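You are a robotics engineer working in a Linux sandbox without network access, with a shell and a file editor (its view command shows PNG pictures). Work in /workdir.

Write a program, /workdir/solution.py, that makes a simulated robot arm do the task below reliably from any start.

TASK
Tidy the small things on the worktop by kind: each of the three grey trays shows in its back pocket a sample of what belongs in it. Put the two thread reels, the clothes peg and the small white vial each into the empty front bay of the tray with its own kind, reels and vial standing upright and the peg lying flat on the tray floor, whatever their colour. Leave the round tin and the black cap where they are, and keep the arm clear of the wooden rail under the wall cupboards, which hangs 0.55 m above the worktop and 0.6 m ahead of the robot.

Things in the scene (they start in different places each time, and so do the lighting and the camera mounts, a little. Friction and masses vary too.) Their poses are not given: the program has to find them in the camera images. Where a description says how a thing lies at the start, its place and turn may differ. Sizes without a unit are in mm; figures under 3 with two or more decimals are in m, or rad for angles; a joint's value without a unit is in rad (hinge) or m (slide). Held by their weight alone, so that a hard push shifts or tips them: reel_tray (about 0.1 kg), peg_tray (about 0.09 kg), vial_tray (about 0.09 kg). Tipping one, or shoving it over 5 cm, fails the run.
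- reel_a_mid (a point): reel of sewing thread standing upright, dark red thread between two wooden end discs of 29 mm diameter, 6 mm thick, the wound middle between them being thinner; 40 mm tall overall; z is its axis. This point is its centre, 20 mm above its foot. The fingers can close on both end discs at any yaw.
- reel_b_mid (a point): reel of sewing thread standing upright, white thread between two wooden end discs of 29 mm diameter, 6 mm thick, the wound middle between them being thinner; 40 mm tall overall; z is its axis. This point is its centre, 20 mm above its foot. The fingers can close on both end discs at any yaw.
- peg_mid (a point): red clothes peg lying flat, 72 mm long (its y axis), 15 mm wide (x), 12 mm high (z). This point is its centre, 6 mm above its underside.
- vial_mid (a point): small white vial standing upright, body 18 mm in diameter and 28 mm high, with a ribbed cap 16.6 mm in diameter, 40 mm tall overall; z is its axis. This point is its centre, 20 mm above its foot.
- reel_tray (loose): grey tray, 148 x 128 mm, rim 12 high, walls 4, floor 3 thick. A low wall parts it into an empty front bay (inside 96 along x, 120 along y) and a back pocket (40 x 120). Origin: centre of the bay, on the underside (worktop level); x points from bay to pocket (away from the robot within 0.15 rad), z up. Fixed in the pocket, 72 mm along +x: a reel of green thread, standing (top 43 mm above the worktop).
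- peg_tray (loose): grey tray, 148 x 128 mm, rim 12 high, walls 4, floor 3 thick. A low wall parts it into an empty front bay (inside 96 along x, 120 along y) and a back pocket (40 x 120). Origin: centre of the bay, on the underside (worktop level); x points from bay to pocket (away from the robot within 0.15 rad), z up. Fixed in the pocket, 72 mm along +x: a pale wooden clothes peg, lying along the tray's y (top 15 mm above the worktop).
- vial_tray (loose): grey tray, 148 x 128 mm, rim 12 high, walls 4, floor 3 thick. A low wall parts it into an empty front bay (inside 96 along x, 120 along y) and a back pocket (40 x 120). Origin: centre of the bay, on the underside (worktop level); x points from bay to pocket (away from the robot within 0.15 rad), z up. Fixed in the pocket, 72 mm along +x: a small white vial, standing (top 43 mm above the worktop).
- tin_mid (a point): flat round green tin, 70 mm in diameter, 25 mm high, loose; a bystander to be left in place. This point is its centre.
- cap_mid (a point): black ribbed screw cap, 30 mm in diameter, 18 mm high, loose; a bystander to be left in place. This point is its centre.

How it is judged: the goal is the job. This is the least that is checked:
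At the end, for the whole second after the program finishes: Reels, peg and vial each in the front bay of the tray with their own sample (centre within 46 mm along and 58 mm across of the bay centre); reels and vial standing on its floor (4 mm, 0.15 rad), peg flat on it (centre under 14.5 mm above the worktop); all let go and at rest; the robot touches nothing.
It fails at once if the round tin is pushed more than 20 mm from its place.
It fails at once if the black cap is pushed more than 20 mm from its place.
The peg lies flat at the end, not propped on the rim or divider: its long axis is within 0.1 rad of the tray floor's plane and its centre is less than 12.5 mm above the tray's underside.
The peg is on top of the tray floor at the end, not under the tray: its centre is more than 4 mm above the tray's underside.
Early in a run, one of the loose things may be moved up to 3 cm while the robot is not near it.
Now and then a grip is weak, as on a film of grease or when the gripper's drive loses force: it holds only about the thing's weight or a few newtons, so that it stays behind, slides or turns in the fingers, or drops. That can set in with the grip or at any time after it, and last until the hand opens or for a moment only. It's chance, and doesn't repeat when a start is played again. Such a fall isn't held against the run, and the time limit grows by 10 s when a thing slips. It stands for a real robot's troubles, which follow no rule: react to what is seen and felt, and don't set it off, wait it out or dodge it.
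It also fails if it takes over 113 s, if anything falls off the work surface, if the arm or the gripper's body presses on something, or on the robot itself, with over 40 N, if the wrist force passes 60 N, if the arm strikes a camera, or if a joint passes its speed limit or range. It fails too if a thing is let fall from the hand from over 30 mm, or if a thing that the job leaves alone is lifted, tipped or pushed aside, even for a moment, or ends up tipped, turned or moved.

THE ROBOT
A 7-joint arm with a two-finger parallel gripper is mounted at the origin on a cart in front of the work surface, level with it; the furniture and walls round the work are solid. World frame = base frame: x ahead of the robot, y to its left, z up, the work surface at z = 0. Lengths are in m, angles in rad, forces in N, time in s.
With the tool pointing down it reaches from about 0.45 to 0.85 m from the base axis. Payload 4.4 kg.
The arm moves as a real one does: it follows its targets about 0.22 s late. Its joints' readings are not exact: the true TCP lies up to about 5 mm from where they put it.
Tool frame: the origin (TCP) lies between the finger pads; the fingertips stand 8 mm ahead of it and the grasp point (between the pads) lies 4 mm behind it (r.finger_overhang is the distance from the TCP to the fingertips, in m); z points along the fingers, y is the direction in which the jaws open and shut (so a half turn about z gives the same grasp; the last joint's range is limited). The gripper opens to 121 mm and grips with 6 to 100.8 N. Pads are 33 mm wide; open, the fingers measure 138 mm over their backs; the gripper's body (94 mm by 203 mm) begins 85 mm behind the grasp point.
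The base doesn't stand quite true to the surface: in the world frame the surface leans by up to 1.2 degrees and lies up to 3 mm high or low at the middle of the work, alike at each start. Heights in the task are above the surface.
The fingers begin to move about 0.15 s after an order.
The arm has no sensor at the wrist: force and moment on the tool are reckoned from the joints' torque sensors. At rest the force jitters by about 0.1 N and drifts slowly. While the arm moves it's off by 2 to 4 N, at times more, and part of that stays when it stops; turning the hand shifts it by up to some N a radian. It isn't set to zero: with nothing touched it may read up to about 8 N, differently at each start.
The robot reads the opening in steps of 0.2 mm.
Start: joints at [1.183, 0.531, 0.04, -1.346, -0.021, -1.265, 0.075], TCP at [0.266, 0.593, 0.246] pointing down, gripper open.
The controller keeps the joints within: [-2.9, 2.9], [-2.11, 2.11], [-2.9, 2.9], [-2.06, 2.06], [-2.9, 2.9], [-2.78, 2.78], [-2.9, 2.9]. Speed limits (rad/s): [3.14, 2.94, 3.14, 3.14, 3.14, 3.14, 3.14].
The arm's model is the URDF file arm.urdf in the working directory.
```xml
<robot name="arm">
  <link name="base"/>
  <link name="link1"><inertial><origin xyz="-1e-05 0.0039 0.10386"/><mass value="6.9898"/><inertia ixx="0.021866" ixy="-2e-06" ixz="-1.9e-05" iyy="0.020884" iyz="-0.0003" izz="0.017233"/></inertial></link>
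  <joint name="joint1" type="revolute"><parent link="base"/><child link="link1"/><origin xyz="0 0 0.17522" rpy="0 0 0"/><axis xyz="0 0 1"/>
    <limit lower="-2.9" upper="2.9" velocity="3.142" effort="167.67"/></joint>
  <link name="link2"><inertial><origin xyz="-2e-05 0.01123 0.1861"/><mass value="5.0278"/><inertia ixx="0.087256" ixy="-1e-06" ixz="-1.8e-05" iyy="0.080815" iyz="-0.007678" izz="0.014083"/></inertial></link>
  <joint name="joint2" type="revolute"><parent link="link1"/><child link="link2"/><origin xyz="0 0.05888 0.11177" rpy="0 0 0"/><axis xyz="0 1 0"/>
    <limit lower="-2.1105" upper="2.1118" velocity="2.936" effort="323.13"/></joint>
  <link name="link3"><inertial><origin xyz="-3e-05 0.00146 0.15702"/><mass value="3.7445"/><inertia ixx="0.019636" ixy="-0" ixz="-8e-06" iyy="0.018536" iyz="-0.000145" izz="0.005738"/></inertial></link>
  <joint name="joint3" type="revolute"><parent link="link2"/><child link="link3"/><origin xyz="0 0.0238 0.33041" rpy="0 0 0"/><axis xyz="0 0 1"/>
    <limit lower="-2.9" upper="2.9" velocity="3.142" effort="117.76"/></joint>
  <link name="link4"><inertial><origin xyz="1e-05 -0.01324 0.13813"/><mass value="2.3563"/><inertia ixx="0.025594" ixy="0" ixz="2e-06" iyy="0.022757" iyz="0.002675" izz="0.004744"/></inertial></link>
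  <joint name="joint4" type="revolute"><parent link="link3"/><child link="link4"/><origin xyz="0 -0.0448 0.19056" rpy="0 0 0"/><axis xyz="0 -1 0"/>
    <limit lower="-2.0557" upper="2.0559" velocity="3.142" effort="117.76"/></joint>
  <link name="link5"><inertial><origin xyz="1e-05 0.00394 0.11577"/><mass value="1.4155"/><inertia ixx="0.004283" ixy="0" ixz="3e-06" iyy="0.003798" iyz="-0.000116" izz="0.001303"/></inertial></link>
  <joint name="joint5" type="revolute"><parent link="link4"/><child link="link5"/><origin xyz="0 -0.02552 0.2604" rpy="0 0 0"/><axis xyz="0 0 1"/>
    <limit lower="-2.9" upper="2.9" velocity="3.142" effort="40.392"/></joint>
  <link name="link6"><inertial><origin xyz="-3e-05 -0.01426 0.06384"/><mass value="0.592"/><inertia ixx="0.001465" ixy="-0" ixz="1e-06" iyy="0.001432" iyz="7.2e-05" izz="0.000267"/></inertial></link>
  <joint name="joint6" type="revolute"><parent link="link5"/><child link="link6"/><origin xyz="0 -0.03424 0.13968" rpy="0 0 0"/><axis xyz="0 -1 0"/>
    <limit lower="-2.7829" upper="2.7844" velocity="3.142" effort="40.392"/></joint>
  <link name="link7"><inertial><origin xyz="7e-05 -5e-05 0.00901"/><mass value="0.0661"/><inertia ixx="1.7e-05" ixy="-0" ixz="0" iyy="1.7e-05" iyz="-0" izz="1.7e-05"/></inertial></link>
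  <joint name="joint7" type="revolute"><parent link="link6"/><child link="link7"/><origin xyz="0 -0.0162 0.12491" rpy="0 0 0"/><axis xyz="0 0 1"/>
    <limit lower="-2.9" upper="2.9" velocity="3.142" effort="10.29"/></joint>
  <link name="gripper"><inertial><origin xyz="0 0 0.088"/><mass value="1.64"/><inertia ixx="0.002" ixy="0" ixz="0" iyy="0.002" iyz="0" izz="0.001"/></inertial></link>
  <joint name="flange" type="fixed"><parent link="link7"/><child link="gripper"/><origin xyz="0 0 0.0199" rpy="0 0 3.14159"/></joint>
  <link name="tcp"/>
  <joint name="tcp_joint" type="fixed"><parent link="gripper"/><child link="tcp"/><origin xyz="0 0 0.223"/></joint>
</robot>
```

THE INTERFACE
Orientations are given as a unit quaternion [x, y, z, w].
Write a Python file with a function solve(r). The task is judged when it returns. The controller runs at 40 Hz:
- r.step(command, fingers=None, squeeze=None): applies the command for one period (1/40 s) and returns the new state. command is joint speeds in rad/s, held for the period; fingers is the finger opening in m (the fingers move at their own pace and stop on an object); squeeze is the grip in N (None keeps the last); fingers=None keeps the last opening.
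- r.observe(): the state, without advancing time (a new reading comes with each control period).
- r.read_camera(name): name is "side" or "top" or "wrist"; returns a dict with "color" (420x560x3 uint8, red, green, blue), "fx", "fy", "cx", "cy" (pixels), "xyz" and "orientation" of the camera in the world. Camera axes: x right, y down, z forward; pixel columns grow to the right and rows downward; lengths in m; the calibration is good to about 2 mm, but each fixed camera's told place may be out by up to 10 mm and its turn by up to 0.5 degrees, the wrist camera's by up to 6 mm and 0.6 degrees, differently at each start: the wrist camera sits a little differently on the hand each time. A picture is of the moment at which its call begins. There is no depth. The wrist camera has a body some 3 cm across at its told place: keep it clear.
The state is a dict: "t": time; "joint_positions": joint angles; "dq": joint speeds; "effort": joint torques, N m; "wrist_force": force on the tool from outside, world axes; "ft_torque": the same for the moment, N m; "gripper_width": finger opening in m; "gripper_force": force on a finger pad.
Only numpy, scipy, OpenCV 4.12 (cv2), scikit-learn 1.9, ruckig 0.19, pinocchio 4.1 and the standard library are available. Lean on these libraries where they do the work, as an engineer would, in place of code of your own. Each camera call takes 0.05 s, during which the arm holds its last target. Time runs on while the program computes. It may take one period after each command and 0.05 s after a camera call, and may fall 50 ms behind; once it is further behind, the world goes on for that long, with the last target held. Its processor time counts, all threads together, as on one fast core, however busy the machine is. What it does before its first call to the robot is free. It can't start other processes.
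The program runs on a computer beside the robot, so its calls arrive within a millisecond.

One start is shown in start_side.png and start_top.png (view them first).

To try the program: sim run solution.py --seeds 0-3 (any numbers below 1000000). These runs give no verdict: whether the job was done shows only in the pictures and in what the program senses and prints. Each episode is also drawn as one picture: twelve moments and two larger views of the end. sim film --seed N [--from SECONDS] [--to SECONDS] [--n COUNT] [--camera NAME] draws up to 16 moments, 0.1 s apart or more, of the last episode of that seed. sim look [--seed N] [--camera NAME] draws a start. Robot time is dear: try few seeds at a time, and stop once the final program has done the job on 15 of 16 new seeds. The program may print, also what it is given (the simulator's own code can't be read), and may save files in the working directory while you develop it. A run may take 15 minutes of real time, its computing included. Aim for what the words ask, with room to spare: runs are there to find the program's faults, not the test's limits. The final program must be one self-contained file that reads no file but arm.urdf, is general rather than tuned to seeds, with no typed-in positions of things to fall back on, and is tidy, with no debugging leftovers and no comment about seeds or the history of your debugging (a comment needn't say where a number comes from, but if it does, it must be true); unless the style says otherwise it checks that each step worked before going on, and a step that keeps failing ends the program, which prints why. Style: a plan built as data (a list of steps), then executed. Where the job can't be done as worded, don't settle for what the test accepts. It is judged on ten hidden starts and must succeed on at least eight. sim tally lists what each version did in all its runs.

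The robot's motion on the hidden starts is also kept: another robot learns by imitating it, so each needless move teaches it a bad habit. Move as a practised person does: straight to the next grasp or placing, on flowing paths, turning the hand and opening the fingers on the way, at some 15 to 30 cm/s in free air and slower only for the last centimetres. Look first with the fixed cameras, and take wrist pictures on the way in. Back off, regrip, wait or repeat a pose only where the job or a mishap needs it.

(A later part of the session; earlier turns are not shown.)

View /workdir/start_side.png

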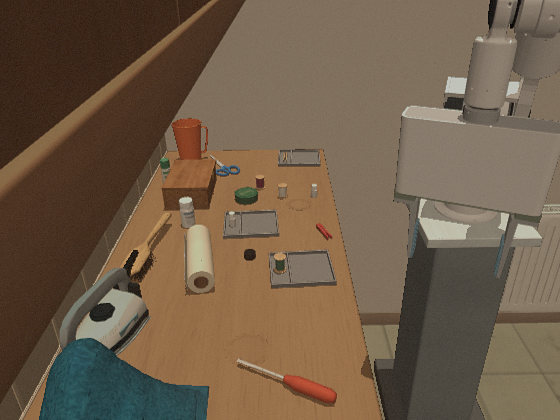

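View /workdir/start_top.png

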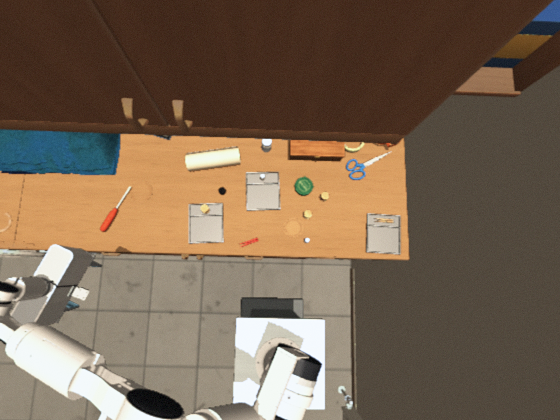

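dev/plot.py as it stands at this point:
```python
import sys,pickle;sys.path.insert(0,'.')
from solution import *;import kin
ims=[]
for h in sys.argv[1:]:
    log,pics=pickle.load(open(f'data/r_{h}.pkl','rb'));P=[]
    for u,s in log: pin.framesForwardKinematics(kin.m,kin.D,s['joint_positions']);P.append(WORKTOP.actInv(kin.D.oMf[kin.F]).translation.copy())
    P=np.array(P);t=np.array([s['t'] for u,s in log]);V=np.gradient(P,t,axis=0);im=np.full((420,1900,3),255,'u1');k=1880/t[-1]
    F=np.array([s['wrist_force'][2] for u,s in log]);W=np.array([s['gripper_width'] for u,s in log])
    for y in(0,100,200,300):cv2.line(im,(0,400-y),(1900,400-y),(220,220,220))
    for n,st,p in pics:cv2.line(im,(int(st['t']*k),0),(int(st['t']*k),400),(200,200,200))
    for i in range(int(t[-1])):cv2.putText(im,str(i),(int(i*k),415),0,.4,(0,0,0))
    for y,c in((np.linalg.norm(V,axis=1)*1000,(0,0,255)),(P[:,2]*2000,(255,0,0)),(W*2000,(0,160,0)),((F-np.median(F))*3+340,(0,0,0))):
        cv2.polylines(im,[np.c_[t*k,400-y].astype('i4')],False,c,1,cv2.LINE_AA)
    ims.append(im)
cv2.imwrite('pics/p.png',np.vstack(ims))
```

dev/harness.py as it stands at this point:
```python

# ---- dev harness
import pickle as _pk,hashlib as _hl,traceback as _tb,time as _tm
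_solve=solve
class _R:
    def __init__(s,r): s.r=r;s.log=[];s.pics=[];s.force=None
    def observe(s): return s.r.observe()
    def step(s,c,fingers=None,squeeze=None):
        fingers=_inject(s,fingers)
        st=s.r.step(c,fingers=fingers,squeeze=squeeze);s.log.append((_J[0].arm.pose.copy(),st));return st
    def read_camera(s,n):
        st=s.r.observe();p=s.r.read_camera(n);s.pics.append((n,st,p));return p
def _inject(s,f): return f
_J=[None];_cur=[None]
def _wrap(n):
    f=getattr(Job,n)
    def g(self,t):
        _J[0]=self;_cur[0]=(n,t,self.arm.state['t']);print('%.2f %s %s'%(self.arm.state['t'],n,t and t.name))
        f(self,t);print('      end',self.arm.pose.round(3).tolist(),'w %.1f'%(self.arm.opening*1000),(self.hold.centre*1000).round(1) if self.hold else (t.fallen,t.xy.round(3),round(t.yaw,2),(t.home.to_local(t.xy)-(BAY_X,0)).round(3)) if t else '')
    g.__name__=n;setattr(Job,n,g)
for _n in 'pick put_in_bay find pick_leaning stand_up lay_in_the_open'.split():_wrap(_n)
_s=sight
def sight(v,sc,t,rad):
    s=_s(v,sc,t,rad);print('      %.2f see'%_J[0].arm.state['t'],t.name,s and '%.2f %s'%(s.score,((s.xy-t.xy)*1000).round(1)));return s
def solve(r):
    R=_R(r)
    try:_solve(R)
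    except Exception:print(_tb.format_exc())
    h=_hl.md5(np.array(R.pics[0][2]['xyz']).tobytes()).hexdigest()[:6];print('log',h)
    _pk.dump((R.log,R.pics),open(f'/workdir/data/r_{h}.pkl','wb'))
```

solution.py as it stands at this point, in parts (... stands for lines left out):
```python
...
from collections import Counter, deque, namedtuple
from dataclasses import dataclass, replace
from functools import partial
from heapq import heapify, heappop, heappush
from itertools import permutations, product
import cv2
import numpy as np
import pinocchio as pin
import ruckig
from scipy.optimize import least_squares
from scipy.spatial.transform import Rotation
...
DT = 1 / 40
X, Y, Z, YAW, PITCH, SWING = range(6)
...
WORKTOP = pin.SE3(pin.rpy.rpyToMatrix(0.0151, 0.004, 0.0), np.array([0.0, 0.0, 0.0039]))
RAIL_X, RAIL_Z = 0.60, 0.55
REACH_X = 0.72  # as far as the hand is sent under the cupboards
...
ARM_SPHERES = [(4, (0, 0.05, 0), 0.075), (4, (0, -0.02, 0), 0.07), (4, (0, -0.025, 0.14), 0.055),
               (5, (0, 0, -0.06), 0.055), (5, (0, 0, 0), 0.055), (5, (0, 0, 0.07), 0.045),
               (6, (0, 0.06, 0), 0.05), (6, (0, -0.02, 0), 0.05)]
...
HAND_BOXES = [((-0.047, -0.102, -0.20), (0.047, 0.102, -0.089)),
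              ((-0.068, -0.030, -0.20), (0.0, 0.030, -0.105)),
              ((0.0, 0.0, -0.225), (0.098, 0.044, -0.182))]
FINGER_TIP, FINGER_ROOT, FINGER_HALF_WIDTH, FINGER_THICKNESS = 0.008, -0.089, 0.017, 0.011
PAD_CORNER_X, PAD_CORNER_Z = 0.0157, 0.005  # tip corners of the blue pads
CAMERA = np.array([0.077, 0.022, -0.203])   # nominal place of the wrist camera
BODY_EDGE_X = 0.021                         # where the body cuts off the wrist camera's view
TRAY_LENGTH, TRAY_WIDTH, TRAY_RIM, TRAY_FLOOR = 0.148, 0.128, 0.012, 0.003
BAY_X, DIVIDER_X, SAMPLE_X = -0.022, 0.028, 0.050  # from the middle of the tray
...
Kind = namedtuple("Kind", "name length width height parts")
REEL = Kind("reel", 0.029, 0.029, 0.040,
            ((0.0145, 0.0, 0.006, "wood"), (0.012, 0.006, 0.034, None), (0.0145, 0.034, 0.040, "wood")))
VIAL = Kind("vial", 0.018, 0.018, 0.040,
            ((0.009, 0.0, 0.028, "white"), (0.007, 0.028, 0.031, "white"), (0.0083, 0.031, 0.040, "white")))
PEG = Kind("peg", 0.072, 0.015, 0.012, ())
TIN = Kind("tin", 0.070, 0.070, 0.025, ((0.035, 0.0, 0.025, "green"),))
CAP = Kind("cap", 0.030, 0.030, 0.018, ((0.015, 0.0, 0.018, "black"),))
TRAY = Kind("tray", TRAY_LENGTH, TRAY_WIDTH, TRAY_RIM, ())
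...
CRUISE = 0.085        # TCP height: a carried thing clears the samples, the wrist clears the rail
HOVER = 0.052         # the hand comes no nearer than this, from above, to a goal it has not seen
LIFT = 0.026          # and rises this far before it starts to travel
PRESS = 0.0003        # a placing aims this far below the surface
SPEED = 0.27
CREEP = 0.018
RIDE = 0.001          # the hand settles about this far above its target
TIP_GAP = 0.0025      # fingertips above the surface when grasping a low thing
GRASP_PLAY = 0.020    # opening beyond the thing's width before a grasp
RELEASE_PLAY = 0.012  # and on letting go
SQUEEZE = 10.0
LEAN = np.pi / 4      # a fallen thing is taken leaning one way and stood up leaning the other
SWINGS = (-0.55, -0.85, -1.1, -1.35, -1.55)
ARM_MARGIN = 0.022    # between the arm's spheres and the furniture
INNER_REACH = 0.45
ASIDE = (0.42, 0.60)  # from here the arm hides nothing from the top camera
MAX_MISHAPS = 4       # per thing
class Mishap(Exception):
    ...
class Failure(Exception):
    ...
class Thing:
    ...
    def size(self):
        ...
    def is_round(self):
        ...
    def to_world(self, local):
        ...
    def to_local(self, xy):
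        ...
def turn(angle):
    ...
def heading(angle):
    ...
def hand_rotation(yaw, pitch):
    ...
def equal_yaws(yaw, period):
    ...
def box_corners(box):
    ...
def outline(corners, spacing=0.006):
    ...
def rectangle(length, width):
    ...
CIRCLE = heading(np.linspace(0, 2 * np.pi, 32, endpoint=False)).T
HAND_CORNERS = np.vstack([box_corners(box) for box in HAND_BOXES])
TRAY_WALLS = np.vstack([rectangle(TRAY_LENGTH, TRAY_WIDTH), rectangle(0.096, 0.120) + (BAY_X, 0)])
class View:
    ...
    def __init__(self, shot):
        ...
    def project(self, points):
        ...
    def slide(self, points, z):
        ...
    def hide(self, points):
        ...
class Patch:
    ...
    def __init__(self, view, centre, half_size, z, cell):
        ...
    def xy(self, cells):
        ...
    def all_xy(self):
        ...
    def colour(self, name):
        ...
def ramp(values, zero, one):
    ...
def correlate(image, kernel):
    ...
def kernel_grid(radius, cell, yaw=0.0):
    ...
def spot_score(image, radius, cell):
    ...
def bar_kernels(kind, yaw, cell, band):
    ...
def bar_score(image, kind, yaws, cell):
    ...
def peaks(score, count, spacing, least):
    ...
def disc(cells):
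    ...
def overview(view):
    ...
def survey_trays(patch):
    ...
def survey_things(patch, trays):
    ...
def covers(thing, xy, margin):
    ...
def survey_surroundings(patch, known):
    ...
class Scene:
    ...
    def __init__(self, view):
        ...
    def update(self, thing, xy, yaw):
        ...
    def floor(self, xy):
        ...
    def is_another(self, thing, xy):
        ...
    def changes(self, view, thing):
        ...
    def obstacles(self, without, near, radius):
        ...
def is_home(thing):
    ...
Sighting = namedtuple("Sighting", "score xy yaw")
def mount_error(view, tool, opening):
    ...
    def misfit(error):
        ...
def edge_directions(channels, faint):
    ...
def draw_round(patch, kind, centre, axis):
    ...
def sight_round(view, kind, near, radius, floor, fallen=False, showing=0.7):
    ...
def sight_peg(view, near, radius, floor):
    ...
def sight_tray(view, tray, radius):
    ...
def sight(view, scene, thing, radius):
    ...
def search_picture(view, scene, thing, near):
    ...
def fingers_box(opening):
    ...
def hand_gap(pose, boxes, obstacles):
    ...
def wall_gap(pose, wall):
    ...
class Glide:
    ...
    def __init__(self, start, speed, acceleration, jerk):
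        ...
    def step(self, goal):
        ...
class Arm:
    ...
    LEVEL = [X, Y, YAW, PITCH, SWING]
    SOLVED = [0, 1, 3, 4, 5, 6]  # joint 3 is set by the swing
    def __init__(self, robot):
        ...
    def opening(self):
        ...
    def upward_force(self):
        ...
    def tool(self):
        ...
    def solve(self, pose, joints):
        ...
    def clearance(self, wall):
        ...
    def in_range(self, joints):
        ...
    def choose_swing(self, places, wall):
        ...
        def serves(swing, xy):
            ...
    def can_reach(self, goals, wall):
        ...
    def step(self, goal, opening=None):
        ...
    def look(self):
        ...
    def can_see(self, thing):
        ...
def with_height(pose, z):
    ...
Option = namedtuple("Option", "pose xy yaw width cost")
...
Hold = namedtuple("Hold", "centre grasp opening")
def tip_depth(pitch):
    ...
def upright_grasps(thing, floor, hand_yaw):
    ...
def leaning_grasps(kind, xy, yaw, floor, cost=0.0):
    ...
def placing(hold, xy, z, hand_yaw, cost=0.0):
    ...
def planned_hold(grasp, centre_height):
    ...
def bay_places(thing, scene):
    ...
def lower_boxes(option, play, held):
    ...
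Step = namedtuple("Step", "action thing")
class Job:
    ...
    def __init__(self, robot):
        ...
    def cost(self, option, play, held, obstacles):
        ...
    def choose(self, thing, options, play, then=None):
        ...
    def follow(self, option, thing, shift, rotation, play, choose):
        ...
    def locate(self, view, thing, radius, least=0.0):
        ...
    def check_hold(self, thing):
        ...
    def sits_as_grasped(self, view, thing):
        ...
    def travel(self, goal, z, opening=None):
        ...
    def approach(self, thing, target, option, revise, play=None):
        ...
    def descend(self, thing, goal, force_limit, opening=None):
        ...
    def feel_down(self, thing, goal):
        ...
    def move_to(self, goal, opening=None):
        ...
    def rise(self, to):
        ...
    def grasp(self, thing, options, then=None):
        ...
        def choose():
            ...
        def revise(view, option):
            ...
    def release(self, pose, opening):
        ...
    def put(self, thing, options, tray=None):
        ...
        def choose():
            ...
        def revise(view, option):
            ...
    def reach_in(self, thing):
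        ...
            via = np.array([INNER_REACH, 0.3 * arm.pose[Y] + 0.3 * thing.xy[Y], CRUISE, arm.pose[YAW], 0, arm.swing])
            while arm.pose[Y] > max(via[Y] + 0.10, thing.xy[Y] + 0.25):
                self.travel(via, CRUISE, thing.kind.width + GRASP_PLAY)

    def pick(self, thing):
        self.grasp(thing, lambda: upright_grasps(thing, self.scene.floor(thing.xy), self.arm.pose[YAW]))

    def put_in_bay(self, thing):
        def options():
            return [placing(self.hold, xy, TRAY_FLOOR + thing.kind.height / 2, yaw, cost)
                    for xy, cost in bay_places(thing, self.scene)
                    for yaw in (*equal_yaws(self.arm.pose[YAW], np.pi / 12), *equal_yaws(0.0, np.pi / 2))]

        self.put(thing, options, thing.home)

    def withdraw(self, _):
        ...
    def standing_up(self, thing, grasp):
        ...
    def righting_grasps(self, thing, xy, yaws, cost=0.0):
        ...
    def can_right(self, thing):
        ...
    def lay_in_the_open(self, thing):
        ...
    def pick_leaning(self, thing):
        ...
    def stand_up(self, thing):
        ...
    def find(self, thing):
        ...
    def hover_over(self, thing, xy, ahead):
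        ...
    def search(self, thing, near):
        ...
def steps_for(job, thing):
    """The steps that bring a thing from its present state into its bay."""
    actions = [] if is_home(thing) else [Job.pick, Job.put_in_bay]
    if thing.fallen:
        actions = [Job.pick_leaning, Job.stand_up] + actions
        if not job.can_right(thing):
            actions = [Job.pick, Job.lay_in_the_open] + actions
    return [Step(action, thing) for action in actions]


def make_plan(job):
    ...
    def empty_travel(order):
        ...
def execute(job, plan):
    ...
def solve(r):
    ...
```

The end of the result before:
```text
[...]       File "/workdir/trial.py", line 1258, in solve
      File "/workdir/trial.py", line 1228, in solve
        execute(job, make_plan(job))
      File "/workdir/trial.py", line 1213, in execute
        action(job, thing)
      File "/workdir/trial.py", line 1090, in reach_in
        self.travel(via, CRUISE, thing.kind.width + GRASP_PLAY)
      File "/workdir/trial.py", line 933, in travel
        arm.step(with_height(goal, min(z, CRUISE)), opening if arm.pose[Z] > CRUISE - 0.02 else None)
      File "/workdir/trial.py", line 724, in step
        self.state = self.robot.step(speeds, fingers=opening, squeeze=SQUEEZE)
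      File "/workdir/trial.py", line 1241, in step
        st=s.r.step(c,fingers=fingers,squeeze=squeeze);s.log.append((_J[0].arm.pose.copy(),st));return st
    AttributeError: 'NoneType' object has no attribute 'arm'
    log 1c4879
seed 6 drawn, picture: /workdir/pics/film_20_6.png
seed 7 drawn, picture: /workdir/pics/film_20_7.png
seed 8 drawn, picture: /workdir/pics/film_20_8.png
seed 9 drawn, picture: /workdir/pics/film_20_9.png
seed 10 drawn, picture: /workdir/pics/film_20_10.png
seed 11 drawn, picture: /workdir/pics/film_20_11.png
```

```bash
cd /workdir; sed -i "s/in 'pick put/in 'reach_in pick put/" dev/harness.py; python3 dev/plot.py a4c6ea 1a1a9f 316b54
cat > dev/inject.py <<'E'
_done={}
def _inject(s,f):
    n,t,t0=_cur[0];now=_J[0].arm.state['t']
    if n=='put_in_bay' and t.name in _WHO and t.name not in _done and now-t0>_WHO[t.name]:
        _done[t.name]=[0,_J[0].arm.opening];print('      INJECT',now)
    for k,d in _done.items():
        d[0]+=1
        if d[0]<8:return d[1]+.008
        if d[0]==8:return 0.
    return f
E
(cat solution.py dev/harness.py dev/inject.py; echo "_WHO={'vial':.6,'peg':.6,'reel 1':.7}") > trial.py; sim run trial.py --seeds 8-8
```

View /workdir/pics/p.png

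```text
seed 8: ran (55.13 s, 5.2 s of it while the program computed)
  peaks (forces smoothed over 0.04 s; joint_speed as a share of its limit): {'wrist_N': 9.05, 'joint_speed': 0.42}
  printed:
    0.23 reach_in peg
          end [0.41, 0.239, 0.085, 1.149, 0.0, -0.659] w 35.0 (False, array([ 0.421, -0.123]), np.float64(1.05), array([-0.091,  0.119]))
    1.98 pick peg
          3.58 see peg 1.00 [-3.1  5.3]
          end [0.418, -0.118, 0.01, 1.093, 0.0, -0.85] w 14.9 [-0.6 -0.   4.8]
    4.68 put_in_bay peg
          INJECT 5.3083
          5.68 see peg tray 0.50 [ 2. -0.]
    put_in_bay, peg: it slipped from the fingers
    5.78 find peg
          end [0.44, -0.231, 0.085, 1.093, 0.0, -0.85] w 35.0 (False, array([ 0.462, -0.148]), np.float64(0.99), array([-0.048,  0.09 ]))
    6.78 pick peg
          6.86 see peg 1.00 [-0.5  0. ]
          6.86 see peg tray 0.83 [ 0. -2.]
          7.76 see peg 1.00 [-1.1 -0.3]
          end [0.466, -0.139, 0.01, 0.991, 0.0, -0.85] w 14.9 [-11.5  -0.    4.7]
    8.66 put_in_bay peg
          9.48 see peg tray 0.43 [0. 2.]
          9.96 see peg tray 0.65 [ 0. -2.]
          11.26 see peg 1.00 [0.1 0.9]
          end [0.512, -0.232, 0.056, 0.991, -0.0, -0.85] w 27.0 (False, array([ 0.506, -0.241]), np.float64(0.96), array([0.   , 0.001]))
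    11.26 pick vial
          12.06 see vial 0.74 [0.7 1.4]
          12.56 see vial 0.75 [-1.4 -0.7]
          12.56 see reel 2 0.51 [-2.4  0.8]
          end [0.501, -0.051, 0.014, 0.991, 0.0, -0.85] w 18.1 [-0.4 -0.  -5.1]
    13.41 put_in_bay vial
          INJECT 14.0333
    put_in_bay, vial: it slipped from the fingers
    14.51 find vial
          17.98 see vial 0.61 [0. 0.]
          end [0.457, -0.027, 0.085, 0.991, 0.0, -0.85] w 38.1 (True, array([ 0.548, -0.019]), np.float64(0.17), array([ 0.103, -0.15 ]))
    17.98 pick vial
          18.18 see vial 0.61 [0. 0.]
          18.18 see reel 2 0.49 [ 0.  -0.8]
          19.43 see vial 0.64 [0.  0.7]
          end [0.548, -0.018, 0.01, 0.175, 0.0, -0.85] w 18.1 [-0.9 -0.   2.1]
    20.57 lay_in_the_open vial
          23.42 see vial 0.61 [ 0.7 -0. ]
          end [0.562, -0.038, 0.053, 1.23, -0.0, -0.85] w 29.9 (True, array([ 0.562, -0.039]), np.float64(1.22), array([ 0.12, -0.17]))
    23.42 pick_leaning vial
          23.55 see vial 0.64 [ 0. -0.]
          23.55 see reel 2 0.55 [0.  0.8]
          25.31 see vial 0.65 [-0.7 -2.8]
          25.31 see tin 0.84 [ 0.  -1.9]
          end [0.562, -0.041, 0.019, 1.222, -0.785, -0.85] w 17.8 [ 5.8 -0.   8. ]
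    26.52 stand_up vial
          30.88 see vial 0.74 [ 0.7 -0.7]
          end [0.558, -0.051, 0.064, 1.222, 0.785, -0.85] w 29.9 (False, array([ 0.562, -0.043]), np.float64(1.22), array([ 0.12 , -0.173]))
    30.88 pick vial
          30.95 see vial 0.78 [0.  0.7]
          30.95 see reel 2 0.60 [1.6 2.4]
          32.52 see vial 0.75 [-1.4  0. ]
          end [0.561, -0.042, 0.014, 1.222, 0.0, -0.85] w 18.1 [-0.5 -0.  -5. ]
    33.55 put_in_bay vial
          34.73 see vial tray 0.80 [-2. -2.]
          35.23 see vial tray 0.70 [ 0. -2.]
          36.42 see vial 0.63 [ 0.7 -0.7]
          end [0.455, 0.136, 0.06, 1.222, -0.0, -0.85] w 29.9 (False, array([0.456, 0.134]), np.float64(1.22), array([ 0.001, -0.001]))
    36.42 pick reel 2
          37.40 see reel 2 0.52 [-2.4 -4.8]
          37.40 see vial tray 0.76 [2. 0.]
          37.60 see reel 2 0.53 [-0.8  0.8]
          end [0.501, 0.021, 0.014, 1.222, 0.0, -0.85] w 26.1 [-0.7 -0.  -5.3]
    38.52 put_in_bay reel 2
          40.50 see reel tray 0.47 [16.  2.]
          41.02 see reel tray 0.73 [2. 0.]
          42.27 see reel 2 0.75 [0.  1.6]
          end [0.492, 0.437, 0.064, 1.484, -0.0, -0.85] w 41.0 (False, array([0.492, 0.438]), np.float64(0.26), array([ 0.   , -0.026]))
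    42.27 pick reel 1
          43.17 see reel 1 0.50 [-1.6 -7.2]
          43.42 see reel 1 0.38 [0.8 1.6]
          end [0.513, 0.307, 0.014, 1.484, 0.0, -0.85] w 25.9 [-0.7 -0.  -5.1]
    44.27 put_in_bay reel 1
          INJECT 44.975
          45.38 see reel tray 0.68 [-2.  0.]
    put_in_bay, reel 1: it slipped from the fingers
    45.48 find reel 1
          end [0.499, 0.35, 0.085, 1.548, 0.0, -0.85] w 49.0 (False, array([0.506, 0.338]), np.float64(0.0), array([ 0.008, -0.128]))
    46.92 pick reel 1
          49.50 see reel 1 0.45 [0.8 0. ]
          49.50 see reel tray 0.53 [0. 0.]
          end [0.507, 0.338, 0.014, 1.548, 0.0, -0.85] w 26.1 [-0.8 -0.  -5. ]
    50.70 put_in_bay reel 1
          51.67 see reel tray 0.69 [0. 0.]
          52.20 see reel tray 0.51 [0. 0.]
          53.45 see reel 1 0.70 [0.  0.8]
          end [0.485, 0.493, 0.064, 1.548, -0.0, -0.85] w 41.0 (False, array([0.485, 0.493]), np.float64(0.0), array([0.   , 0.029]))
    done: the reels, the peg and the vial were each seen in their bays
    log 5b7425
seed 8 drawn, picture: /workdir/pics/film_21_8.png
1 run
```

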